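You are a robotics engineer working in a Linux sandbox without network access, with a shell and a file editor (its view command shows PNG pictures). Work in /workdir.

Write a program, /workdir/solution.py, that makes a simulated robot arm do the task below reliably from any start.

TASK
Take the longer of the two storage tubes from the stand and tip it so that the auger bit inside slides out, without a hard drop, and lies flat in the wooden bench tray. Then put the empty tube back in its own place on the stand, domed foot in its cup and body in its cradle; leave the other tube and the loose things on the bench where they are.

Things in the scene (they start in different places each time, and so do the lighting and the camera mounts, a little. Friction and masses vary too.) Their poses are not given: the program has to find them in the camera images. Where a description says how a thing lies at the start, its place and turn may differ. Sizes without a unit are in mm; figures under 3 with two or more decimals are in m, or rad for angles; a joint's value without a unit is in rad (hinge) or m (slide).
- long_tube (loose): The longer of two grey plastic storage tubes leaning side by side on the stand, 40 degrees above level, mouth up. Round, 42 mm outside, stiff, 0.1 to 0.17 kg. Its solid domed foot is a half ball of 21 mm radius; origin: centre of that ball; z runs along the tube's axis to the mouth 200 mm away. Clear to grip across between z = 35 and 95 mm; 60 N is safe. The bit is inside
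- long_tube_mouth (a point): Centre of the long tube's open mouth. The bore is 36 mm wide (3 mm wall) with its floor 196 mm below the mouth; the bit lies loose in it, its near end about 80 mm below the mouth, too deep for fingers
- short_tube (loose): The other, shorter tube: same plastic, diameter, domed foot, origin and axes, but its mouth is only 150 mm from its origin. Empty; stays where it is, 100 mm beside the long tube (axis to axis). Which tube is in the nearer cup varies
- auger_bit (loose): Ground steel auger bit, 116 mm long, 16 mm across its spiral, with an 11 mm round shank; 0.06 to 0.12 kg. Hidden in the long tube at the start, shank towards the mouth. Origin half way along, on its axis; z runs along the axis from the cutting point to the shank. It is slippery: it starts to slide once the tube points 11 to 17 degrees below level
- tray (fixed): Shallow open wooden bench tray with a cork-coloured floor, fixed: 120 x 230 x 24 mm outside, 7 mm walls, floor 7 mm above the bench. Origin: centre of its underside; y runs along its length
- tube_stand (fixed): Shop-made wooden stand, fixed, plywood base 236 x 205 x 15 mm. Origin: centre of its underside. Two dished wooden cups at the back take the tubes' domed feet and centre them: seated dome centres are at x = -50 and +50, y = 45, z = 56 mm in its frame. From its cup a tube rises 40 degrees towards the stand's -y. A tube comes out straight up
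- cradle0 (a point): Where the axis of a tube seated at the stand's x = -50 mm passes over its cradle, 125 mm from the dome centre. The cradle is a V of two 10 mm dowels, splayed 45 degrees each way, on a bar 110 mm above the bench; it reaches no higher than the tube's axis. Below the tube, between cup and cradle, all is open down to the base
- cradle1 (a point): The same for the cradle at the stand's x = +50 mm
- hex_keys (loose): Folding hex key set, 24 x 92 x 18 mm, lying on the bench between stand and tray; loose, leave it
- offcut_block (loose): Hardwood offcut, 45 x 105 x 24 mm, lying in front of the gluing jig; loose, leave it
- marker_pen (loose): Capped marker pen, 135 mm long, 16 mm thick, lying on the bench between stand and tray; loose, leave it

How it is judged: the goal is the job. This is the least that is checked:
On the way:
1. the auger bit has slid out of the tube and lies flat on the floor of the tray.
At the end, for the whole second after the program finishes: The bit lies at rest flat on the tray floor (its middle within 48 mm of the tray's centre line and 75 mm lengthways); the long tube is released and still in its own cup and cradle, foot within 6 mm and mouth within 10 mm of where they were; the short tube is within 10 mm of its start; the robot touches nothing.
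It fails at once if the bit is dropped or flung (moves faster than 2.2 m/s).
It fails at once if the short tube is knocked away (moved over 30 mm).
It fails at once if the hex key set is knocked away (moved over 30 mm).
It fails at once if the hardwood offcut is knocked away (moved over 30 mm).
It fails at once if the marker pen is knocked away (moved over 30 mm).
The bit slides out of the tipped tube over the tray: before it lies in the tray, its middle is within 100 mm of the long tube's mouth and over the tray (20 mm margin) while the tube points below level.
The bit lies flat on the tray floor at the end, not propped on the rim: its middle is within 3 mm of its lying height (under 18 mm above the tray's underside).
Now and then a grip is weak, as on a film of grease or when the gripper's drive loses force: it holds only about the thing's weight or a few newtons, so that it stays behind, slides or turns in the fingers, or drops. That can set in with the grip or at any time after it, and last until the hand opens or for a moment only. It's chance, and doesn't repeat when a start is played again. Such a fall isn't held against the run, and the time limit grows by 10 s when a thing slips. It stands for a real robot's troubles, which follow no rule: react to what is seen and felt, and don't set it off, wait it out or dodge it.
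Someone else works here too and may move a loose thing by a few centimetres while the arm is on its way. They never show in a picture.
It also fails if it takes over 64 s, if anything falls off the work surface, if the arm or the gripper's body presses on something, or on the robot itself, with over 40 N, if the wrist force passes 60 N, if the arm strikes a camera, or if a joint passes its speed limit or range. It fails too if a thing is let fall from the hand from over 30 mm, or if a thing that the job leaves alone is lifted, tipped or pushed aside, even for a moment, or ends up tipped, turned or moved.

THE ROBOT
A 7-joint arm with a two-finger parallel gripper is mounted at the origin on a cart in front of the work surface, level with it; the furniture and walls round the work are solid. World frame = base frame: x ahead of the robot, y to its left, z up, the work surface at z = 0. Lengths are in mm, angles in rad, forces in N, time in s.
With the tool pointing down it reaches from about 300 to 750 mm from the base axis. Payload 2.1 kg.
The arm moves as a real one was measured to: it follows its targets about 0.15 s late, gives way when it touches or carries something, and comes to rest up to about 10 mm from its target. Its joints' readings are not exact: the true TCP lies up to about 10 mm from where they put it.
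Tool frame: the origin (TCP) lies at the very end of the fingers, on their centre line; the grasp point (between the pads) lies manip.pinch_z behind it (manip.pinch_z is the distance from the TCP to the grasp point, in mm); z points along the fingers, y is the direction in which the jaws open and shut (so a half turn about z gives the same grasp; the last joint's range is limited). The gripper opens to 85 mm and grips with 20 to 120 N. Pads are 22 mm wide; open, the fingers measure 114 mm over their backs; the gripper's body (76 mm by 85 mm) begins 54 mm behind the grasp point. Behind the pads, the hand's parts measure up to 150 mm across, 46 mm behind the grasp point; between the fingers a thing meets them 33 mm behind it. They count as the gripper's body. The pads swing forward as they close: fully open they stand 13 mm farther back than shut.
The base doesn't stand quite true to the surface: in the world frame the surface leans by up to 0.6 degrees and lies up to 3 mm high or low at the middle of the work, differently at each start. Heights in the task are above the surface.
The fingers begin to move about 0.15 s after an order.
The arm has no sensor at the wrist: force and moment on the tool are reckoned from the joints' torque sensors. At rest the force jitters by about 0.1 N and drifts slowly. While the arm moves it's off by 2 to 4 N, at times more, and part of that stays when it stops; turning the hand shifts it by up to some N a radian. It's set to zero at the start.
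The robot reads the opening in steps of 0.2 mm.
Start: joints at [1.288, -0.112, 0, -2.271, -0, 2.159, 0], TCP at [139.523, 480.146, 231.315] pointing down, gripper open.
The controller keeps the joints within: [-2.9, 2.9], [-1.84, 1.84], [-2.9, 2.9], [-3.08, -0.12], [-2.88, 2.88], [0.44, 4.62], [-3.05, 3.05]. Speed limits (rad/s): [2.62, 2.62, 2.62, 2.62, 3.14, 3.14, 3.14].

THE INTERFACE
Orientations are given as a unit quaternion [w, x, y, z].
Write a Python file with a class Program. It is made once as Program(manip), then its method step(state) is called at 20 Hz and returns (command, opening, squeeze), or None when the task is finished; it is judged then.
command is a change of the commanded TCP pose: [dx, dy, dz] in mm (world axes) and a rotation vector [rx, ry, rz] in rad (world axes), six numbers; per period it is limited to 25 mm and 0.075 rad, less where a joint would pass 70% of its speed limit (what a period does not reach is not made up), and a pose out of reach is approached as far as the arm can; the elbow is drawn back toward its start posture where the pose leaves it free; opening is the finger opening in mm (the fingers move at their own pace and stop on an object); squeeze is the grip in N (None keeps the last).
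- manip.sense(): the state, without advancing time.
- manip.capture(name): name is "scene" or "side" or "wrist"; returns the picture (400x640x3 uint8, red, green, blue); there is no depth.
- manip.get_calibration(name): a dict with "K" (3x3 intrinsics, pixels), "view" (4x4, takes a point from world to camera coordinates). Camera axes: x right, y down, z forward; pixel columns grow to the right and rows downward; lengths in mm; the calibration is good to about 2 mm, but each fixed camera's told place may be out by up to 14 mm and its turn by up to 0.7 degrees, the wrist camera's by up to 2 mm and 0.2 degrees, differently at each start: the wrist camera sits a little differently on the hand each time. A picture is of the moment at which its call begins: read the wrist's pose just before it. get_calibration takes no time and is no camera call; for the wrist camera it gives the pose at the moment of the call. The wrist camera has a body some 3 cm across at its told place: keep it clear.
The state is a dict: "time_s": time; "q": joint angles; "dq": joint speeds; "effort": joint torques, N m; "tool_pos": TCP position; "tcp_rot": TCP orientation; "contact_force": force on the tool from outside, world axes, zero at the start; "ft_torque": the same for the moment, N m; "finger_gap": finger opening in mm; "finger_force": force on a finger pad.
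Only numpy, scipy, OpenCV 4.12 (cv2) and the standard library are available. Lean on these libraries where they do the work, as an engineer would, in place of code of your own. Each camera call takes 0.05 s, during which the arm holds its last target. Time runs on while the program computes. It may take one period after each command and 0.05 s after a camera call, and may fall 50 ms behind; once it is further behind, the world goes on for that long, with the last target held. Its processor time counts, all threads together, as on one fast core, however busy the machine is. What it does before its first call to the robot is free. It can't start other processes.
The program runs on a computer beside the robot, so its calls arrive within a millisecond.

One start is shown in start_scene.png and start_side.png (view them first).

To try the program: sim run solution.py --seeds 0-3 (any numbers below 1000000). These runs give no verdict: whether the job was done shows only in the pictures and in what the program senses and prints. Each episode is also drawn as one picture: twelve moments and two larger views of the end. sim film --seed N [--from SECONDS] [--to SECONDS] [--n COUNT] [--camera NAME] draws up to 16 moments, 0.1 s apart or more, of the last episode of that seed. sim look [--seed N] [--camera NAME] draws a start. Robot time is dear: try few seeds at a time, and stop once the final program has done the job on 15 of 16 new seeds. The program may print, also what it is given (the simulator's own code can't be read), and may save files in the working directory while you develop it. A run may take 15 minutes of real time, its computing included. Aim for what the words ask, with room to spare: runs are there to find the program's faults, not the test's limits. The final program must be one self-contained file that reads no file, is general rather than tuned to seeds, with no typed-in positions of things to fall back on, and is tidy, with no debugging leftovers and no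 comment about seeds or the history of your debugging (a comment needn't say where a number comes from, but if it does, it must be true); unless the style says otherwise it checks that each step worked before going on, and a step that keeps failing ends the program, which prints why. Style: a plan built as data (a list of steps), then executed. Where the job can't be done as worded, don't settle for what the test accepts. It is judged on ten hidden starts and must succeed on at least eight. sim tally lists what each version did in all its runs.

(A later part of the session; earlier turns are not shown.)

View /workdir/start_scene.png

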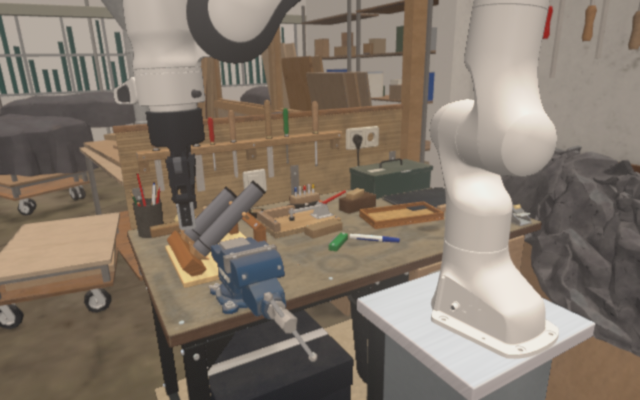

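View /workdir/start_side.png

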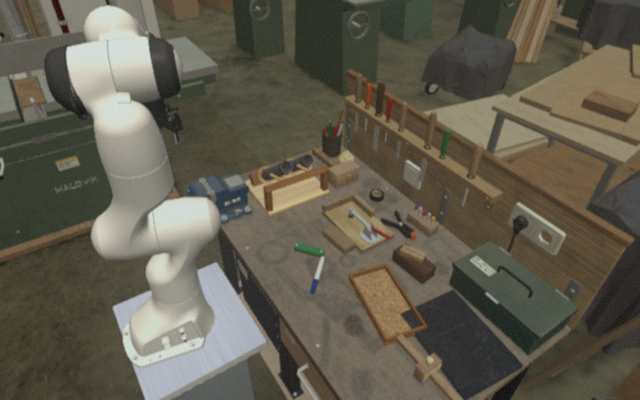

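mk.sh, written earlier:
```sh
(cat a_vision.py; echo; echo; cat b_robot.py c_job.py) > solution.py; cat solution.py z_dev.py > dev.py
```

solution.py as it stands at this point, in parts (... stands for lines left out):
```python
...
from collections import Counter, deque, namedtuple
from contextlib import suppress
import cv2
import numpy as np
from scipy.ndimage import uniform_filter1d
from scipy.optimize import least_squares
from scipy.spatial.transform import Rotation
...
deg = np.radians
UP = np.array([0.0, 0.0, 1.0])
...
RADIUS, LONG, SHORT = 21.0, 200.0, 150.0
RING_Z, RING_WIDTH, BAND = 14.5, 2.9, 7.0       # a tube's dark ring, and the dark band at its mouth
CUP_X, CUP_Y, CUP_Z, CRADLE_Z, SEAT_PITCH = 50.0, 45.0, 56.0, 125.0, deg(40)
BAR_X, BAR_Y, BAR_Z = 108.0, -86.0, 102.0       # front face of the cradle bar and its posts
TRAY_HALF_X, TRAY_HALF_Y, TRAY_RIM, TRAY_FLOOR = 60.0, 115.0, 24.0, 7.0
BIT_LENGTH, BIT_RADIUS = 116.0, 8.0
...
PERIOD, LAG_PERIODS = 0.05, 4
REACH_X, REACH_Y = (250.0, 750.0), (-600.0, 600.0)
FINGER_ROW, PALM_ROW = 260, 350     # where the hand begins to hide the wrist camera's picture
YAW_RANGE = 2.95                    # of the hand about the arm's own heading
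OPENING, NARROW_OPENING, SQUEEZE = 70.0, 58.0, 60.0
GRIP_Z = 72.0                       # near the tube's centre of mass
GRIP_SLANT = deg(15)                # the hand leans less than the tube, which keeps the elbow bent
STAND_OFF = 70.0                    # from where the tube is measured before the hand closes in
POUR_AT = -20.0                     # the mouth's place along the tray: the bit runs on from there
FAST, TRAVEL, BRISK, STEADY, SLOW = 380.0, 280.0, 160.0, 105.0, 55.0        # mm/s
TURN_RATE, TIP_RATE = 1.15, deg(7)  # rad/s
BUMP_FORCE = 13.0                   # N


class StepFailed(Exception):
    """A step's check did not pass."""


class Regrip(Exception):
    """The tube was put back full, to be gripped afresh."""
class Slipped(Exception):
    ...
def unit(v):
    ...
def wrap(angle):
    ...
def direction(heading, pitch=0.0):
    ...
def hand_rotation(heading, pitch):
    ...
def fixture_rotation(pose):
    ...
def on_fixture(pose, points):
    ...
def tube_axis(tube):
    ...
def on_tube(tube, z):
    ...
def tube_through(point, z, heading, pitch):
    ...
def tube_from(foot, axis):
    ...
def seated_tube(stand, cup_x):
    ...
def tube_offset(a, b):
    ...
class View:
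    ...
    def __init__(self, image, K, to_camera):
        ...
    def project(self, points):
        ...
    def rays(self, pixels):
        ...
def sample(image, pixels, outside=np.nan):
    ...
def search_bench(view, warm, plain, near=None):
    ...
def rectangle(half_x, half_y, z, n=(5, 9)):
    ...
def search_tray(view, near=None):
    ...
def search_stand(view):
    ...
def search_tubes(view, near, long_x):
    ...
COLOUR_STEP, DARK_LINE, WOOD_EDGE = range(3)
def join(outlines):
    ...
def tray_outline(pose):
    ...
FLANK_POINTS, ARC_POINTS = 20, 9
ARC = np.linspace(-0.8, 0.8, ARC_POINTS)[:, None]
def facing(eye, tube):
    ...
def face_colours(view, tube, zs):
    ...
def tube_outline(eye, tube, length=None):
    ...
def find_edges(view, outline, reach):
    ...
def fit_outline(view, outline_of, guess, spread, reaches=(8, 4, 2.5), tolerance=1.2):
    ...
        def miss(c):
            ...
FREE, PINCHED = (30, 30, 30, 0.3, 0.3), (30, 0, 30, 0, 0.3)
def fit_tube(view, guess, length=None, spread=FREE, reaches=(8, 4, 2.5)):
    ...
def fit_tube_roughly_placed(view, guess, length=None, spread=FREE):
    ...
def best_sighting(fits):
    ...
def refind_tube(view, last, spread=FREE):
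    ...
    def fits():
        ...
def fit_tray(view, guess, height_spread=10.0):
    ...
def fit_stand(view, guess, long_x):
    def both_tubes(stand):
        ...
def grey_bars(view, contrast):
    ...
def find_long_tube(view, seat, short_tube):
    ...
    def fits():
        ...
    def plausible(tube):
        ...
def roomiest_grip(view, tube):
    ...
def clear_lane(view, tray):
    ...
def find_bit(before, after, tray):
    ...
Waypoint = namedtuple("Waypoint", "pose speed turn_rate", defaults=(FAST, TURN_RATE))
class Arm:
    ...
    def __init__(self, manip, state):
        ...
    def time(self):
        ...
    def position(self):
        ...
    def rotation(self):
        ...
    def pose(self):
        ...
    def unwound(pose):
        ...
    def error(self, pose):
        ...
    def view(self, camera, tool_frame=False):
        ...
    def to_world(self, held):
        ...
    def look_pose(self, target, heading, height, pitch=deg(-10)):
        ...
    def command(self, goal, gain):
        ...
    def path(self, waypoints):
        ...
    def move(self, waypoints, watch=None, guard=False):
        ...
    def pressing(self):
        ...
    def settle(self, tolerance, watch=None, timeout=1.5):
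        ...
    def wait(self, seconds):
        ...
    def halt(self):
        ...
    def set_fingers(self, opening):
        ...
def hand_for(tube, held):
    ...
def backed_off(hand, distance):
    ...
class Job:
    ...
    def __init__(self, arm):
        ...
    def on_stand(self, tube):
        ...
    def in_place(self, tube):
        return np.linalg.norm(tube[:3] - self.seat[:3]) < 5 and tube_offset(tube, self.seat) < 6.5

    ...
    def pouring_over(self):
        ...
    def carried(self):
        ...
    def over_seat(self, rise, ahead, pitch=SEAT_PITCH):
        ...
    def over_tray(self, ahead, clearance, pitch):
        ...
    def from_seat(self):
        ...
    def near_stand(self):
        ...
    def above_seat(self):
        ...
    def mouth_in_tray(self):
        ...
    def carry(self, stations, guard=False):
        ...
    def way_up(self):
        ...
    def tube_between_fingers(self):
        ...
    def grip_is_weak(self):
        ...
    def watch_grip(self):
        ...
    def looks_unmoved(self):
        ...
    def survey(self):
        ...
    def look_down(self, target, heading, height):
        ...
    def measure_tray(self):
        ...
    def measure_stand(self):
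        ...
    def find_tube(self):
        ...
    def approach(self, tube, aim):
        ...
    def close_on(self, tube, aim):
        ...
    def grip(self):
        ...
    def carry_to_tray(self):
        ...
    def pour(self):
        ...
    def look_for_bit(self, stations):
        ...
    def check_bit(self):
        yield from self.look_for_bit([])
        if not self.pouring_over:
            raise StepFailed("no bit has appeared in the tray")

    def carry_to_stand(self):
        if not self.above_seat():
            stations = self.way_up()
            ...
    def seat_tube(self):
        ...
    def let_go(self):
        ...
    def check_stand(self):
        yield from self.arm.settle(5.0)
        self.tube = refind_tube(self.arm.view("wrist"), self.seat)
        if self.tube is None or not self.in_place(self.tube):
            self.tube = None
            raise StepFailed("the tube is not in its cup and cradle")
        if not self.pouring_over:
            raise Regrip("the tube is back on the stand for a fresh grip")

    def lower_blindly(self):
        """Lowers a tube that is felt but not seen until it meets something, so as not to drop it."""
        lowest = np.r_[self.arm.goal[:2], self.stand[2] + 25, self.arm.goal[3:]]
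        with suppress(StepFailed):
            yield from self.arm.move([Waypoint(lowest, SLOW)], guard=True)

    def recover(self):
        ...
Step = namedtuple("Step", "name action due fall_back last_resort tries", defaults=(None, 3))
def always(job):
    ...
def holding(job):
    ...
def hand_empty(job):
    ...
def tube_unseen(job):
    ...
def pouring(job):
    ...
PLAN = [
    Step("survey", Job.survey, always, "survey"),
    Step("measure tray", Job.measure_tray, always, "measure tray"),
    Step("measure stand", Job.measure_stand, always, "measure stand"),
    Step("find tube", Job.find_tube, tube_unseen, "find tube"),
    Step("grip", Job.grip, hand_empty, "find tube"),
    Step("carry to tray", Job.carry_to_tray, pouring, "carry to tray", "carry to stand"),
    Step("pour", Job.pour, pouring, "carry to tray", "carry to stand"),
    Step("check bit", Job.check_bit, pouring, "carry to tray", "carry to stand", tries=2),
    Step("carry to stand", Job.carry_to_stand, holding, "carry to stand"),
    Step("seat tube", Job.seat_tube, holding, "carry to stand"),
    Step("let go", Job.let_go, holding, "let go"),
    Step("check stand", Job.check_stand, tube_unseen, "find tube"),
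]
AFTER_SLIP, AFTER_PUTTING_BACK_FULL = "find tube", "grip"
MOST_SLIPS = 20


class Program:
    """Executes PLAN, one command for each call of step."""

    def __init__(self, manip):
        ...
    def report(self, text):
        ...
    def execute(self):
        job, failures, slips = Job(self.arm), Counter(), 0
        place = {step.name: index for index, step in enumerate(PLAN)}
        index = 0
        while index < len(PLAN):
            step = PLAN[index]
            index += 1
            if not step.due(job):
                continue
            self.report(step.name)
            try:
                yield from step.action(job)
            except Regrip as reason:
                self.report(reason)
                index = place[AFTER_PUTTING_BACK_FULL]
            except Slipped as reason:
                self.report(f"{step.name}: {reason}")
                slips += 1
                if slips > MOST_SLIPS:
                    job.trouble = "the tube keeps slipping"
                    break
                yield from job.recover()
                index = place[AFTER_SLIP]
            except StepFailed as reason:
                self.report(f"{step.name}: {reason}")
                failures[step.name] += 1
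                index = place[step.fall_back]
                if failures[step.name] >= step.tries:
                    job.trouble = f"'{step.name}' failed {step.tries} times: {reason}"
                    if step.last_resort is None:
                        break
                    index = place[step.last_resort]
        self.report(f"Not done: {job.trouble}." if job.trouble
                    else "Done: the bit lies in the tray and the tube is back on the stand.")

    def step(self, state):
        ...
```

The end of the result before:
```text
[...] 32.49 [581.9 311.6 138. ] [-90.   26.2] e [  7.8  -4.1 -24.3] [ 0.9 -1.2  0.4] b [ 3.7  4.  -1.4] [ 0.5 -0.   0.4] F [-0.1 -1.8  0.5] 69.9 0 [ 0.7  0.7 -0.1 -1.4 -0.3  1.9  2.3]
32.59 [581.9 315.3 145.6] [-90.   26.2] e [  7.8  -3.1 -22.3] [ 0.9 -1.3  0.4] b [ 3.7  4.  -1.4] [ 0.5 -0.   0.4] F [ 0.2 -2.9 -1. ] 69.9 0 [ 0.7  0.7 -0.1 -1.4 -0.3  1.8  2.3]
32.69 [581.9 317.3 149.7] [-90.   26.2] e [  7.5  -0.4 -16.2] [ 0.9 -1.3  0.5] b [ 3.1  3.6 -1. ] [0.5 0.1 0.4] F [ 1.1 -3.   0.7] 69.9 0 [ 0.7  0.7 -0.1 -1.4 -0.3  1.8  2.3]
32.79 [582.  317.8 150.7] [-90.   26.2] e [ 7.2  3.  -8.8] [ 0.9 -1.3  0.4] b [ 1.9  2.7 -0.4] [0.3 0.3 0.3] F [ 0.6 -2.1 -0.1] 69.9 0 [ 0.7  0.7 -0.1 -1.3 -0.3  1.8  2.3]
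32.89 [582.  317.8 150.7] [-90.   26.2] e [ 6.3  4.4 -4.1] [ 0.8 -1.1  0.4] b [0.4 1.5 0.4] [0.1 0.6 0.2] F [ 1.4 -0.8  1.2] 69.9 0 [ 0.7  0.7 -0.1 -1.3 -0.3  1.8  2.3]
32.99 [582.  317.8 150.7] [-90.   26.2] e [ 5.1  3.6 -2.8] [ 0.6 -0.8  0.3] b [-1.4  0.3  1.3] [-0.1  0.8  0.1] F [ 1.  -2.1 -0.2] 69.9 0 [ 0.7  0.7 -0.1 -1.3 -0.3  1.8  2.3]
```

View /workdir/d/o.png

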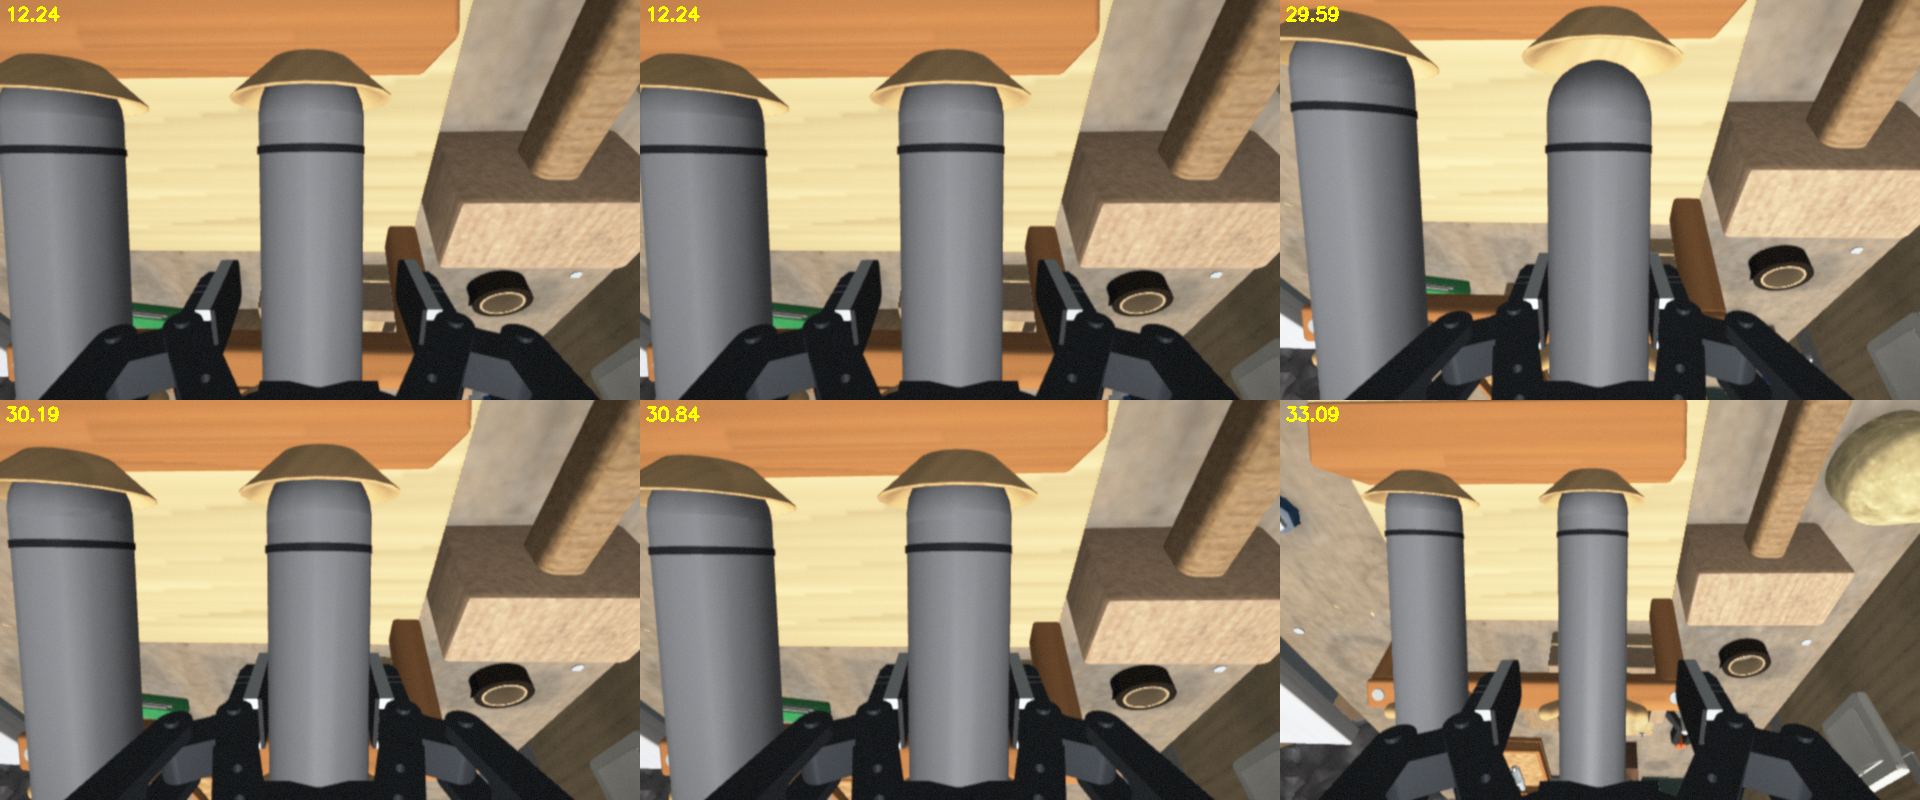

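```bash
cd /workdir; grep -A16 'seed 101: ran' f1.txt | tail -6; head -2 o.txt; python3 - <<'E'
s=open('c_job.py').read()
def rep(a,b):
    global s
    assert a in s,a
    s=s.replace(a,b)
rep('''        return np.linalg.norm(tube[:3] - self.seat[:3]) < 5 and tube_offset(tube, self.seat) < 6.5
''','''        """Whether the tube sits as it did at first; strictly so while there is time to seat it again."""
        tolerance = 3.0 if self.arm.time < RESEAT_BY else 5.0
        return np.linalg.norm(tube[:3] - self.seat[:3]) < tolerance and tube_offset(tube, self.seat) < tolerance + 1.5
''')
a=s.index("        if self.tube is None or not self.in_place(self.tube):");b=s.index("    def lower_blindly")
s=s[:a]+'''        if not self.pouring_over:
            raise Regrip("the tube is back on the stand for a fresh grip")
        if self.tube is None or not self.in_place(self.tube):
            raise StepFailed("the tube does not sit home in its cup and cradle")

'''+s[b:]
rep('AFTER_SLIP, AFTER_PUTTING_BACK_FULL = "find tube", "grip"','RESUME_AT = "find tube"     # after a slip, or after putting the tube back full')
rep("place[AFTER_PUTTING_BACK_FULL]","place[RESUME_AT]");rep("place[AFTER_SLIP]","place[RESUME_AT]")
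open('c_job.py','w').write(s)
s=open('a_vision.py').read()
rep("BUMP_FORCE = 13.0                   # N\n","BUMP_FORCE = 13.0                   # N\nRESEAT_BY = 42.0                    # s; leaves ample time for one more grip and seating\n")
open('a_vision.py','w').write(s)
E
sh mk.sh; awk 'length>120' solution.py; cat > y3.py <<'E'
_os = Job.over_seat
def _o(j, rise, ahead, pitch=SEAT_PITCH):
    if rise < 4 and j.arm.time < 34: rise, ahead = 1.5, 5
    return _os(j, rise, ahead, pitch)
Job.over_seat = _o
E
cat dev.py y3.py > devf.py; sim run devf.py --seeds 101 | tail -20
```

```text
     28.5 s  seat tube
     31.0 s  let go
     32.9 s  check stand
     33.0 s  Done: the bit lies in the tray and the tube is back on the stand.
seed 102: ran (34.6 s, 0.15 s of it while the program computed)
  peaks (forces smoothed over 0.04 s; joint_speed as a share of its limit): {'wrist_N': 4.82, 'joint_speed': 0.6}
seed 101: ran (34.44 s, 0.14 s of it while the program computed)
  peaks (forces smoothed over 0.04 s; joint_speed as a share of its limit): {'wrist_N': 8.13, 'joint_speed': 0.57}
     23.7 s  check bit
           [[3.0, -101.0], [2.0, 15.0]]
     24.8 s  carry to stand
     28.5 s  seat tube
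           (array([ 1.687, -3.992,  1.433, -0.018,  0.001]), array([ 1.5, -2.4,  0.3]))
     30.8 s  let go
     32.6 s  check stand
           (array([ 2.029, -4.305, -0.938, -0.016,  0.019]), np.float64(4.9))
     32.7 s  check stand: the tube does not sit home in its cup and cradle
     32.7 s  grip
           (array([582.735, 347.709,  58.363,  -1.576,   0.703]), array([-70.343,   0.956,   0.372,  -0.008,   0.255]), 40.32)
     36.3 s  carry to stand
     36.3 s  seat tube
           (array([-0.083,  0.82 ,  0.114, -0.005, -0.006]), array([-0.4, -5.5,  5.9]))
     38.7 s  let go
     40.5 s  check stand
           (array([ 0.621, -0.819, -0.424, -0.006,  0.01 ]), np.float64(1.1))
     40.6 s  Done: the bit lies in the tray and the tube is back on the stand.
seed 101 drawn, picture: /workdir/pics/film_55_101.png
1 run
```

```bash
cd /workdir; (sim run solution.py --seeds 200-207; sim run solution.py --seeds 208-215) > f3.txt; grep -vE ' s  (survey|measure (tray|stand)|grip|carry to (tray|stand)|pour|check (bit|stand)|seat tube|let go)$|printed|drawn' f3.txt; sim tally solution.py | tail -2
python3 - <<'E'
import cv2,glob,numpy as np
a=[]
for s in range(200,216):
    im=cv2.imread(glob.glob(f'pics/film_*_{s}.png')[0])
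    c=cv2.resize(im[810:1090,800:1100],None,fx=1.5,fy=1.5,interpolation=cv2.INTER_CUBIC);cv2.putText(c,str(s),(5,410),0,.7,(0,255,255),2);a.append(c)
cv2.imwrite('d/o.png',np.vstack([np.hstack(a[i:i+4]) for i in range(0,16,4)]))
E
```

View /workdir/d/o.png

```text
seed 200: ran (36.01 s, 0.31 s of it while the program computed)
  peaks (forces smoothed over 0.04 s; joint_speed as a share of its limit): {'wrist_N': 3.22, 'joint_speed': 0.52}
     34.7 s  Done: the bit lies in the tray and the tube is back on the stand.
seed 201: ran (35.13 s, 0.18 s of it while the program computed)
  peaks (forces smoothed over 0.04 s; joint_speed as a share of its limit): {'wrist_N': 8.38, 'joint_speed': 0.53}
     33.8 s  Done: the bit lies in the tray and the tube is back on the stand.
seed 202: ran (33.4 s, 0.15 s of it while the program computed)
  peaks (forces smoothed over 0.04 s; joint_speed as a share of its limit): {'wrist_N': 5.57, 'joint_speed': 0.52}
     32.0 s  Done: the bit lies in the tray and the tube is back on the stand.
seed 203: ran (35.51 s, 0.16 s of it while the program computed)
  peaks (forces smoothed over 0.04 s; joint_speed as a share of its limit): {'wrist_N': 8.9, 'joint_speed': 0.38}
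     34.2 s  Done: the bit lies in the tray and the tube is back on the stand.
seed 204: ran (36.09 s, 0.14 s of it while the program computed)
  peaks (forces smoothed over 0.04 s; joint_speed as a share of its limit): {'wrist_N': 3.78, 'joint_speed': 0.43}
     34.7 s  Done: the bit lies in the tray and the tube is back on the stand.
seed 205: ran (34.54 s, 0.14 s of it while the program computed)
  peaks (forces smoothed over 0.04 s; joint_speed as a share of its limit): {'wrist_N': 3.24, 'joint_speed': 0.51}
     33.2 s  Done: the bit lies in the tray and the tube is back on the stand.
seed 206: ran (33.12 s, 0.17 s of it while the program computed)
  peaks (forces smoothed over 0.04 s; joint_speed as a share of its limit): {'wrist_N': 5.2, 'joint_speed': 0.54}
     31.8 s  Done: the bit lies in the tray and the tube is back on the stand.
seed 207: ran (34.48 s, 0.17 s of it while the program computed)
  peaks (forces smoothed over 0.04 s; joint_speed as a share of its limit): {'wrist_N': 3.39, 'joint_speed': 0.48}
     33.1 s  Done: the bit lies in the tray and the tube is back on the stand.
8 run
seed 208: ran (34.73 s, 0.13 s of it while the program computed)
  peaks (forces smoothed over 0.04 s; joint_speed as a share of its limit): {'wrist_N': 6.59, 'joint_speed': 0.5}
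     33.4 s  Done: the bit lies in the tray and the tube is back on the stand.
seed 209: ran (34.77 s, 0.17 s of it while the program computed)
  peaks (forces smoothed over 0.04 s; joint_speed as a share of its limit): {'wrist_N': 4.03, 'joint_speed': 0.56}
     33.4 s  Done: the bit lies in the tray and the tube is back on the stand.
seed 210: ran (34.68 s, 0.12 s of it while the program computed)
  peaks (forces smoothed over 0.04 s; joint_speed as a share of its limit): {'wrist_N': 9.92, 'joint_speed': 0.51}
     33.3 s  Done: the bit lies in the tray and the tube is back on the stand.
seed 211: ran (35.26 s, 0.26 s of it while the program computed)
  peaks (forces smoothed over 0.04 s; joint_speed as a share of its limit): {'wrist_N': 6.5, 'joint_speed': 0.5}
     33.9 s  Done: the bit lies in the tray and the tube is back on the stand.
seed 212: ran (33.72 s, 0.17 s of it while the program computed)
  peaks (forces smoothed over 0.04 s; joint_speed as a share of its limit): {'wrist_N': 3.39, 'joint_speed': 0.55}
     32.4 s  Done: the bit lies in the tray and the tube is back on the stand.
seed 213: ran (35.94 s, 0.34 s of it while the program computed)
  peaks (forces smoothed over 0.04 s; joint_speed as a share of its limit): {'wrist_N': 6.57, 'joint_speed': 0.49}
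     34.6 s  Done: the bit lies in the tray and the tube is back on the stand.
seed 214: ran (33.82 s, 0.23 s of it while the program computed)
  peaks (forces smoothed over 0.04 s; joint_speed as a share of its limit): {'wrist_N': 8.13, 'joint_speed': 0.4}
     32.5 s  Done: the bit lies in the tray and the tube is back on the stand.
seed 215: ran (34.91 s, 0.21 s of it while the program computed)
  peaks (forces smoothed over 0.04 s; joint_speed as a share of its limit): {'wrist_N': 5.78, 'joint_speed': 0.37}
     33.6 s  Done: the bit lies in the tray and the tube is back on the stand.
8 run
version 11, devf.py: 1 runs, on seeds 101; peak wrist force 8 N, highest fall 1 mm, largest shift of a thing to be left alone 2 mm
version 12, solution.py as it stands: 16 runs, on seeds 200-215; peak wrist force 10 N, highest fall 2 mm, largest shift of a thing to be left alone 1 mm
```

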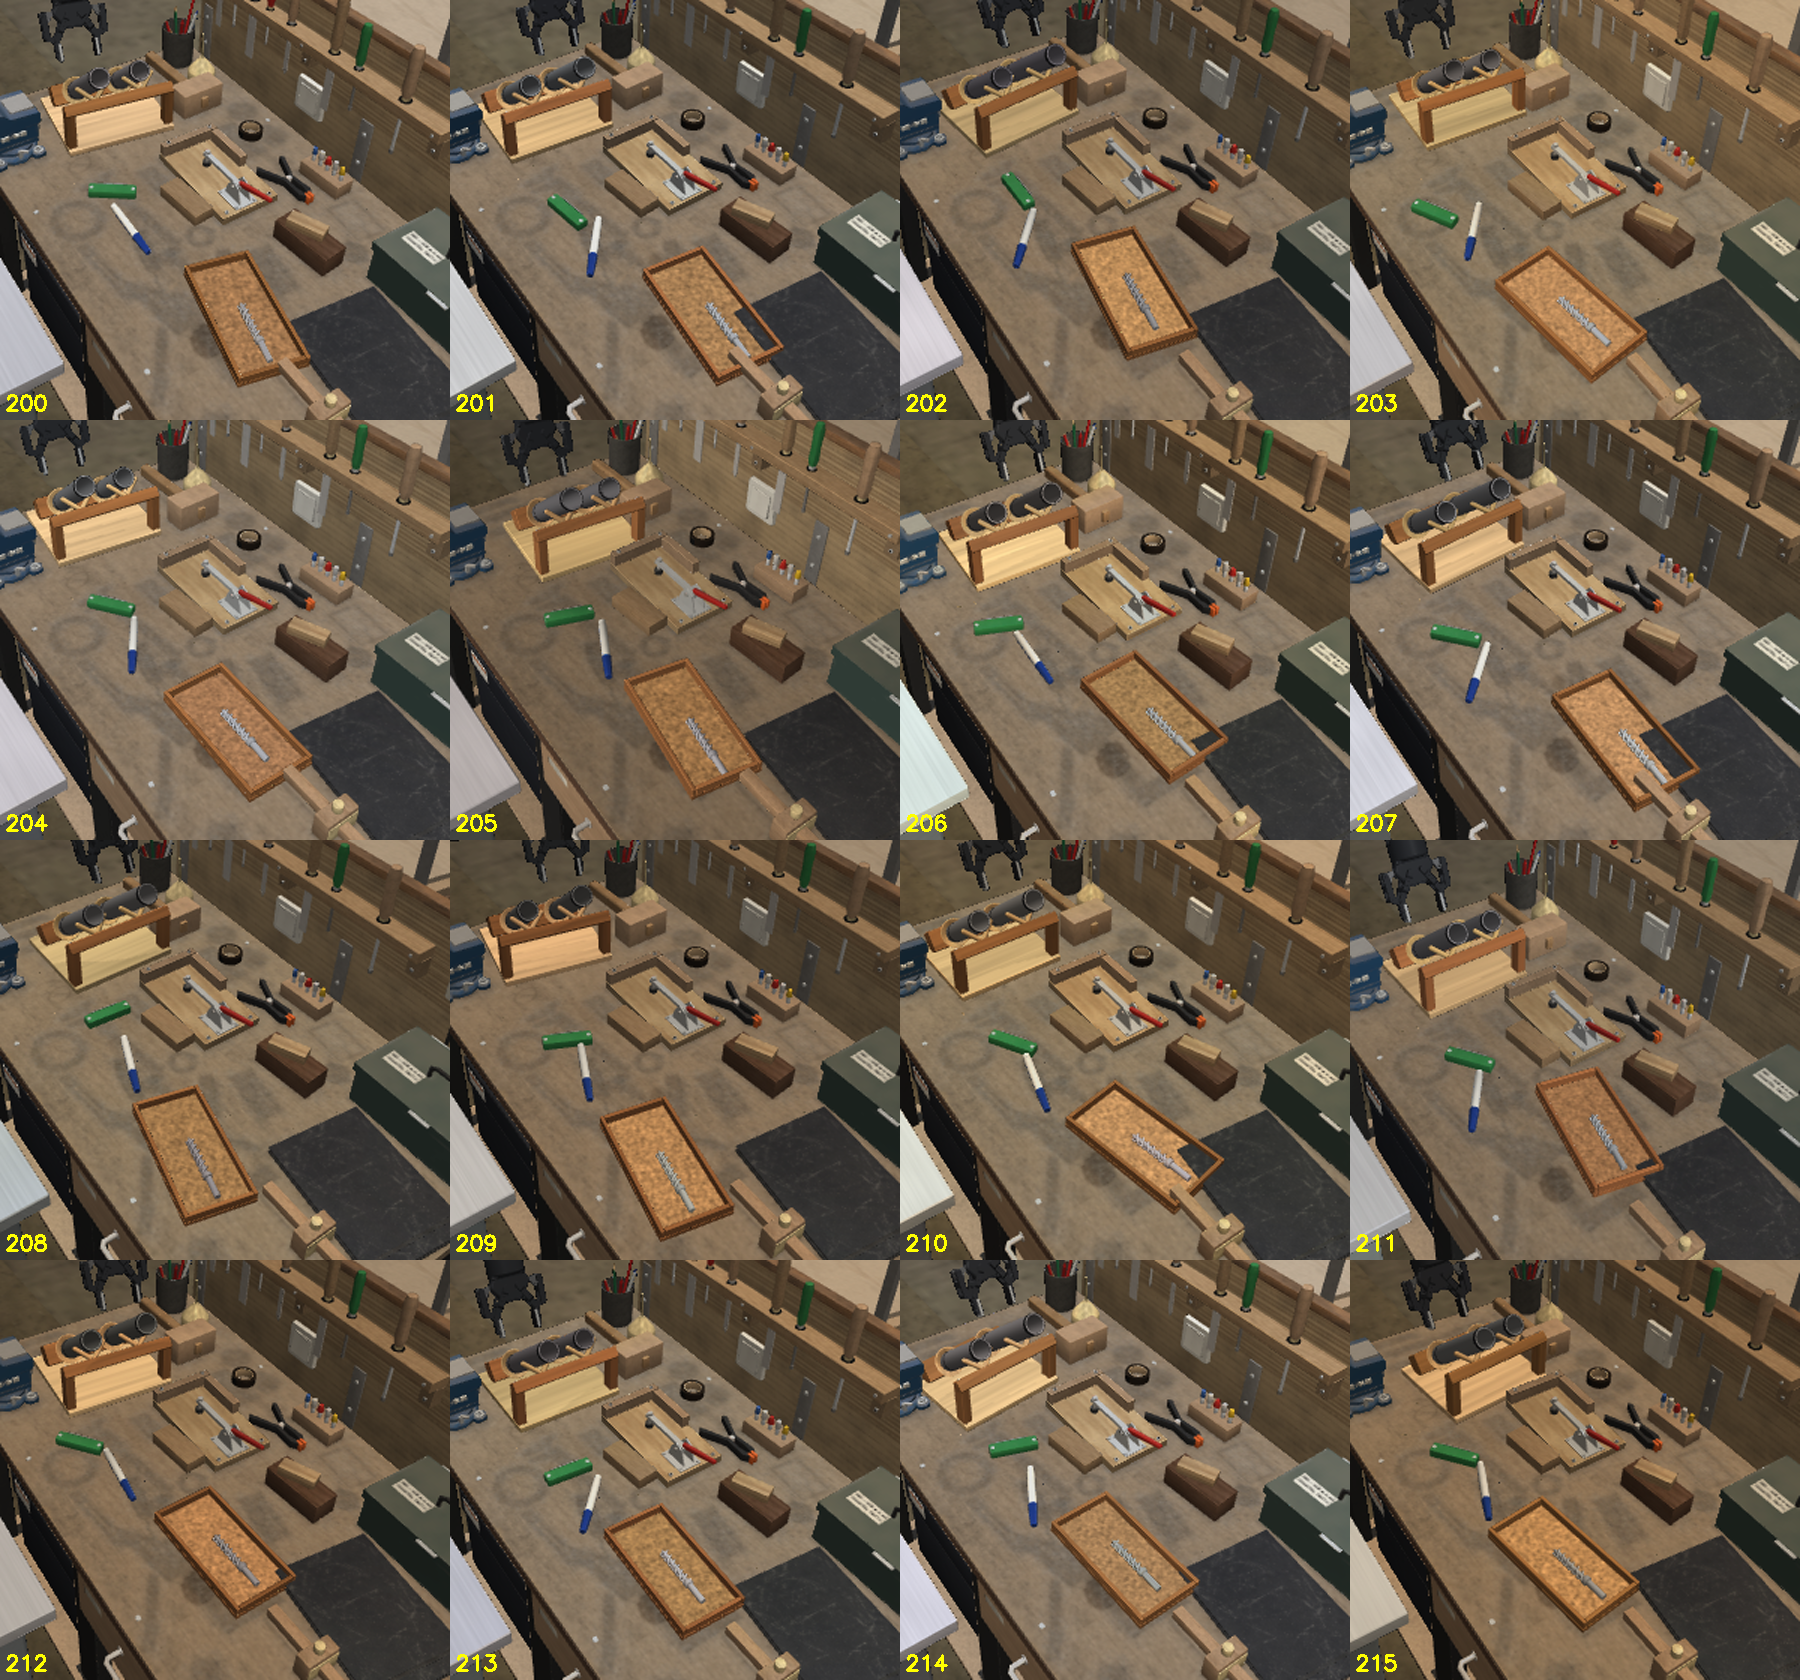

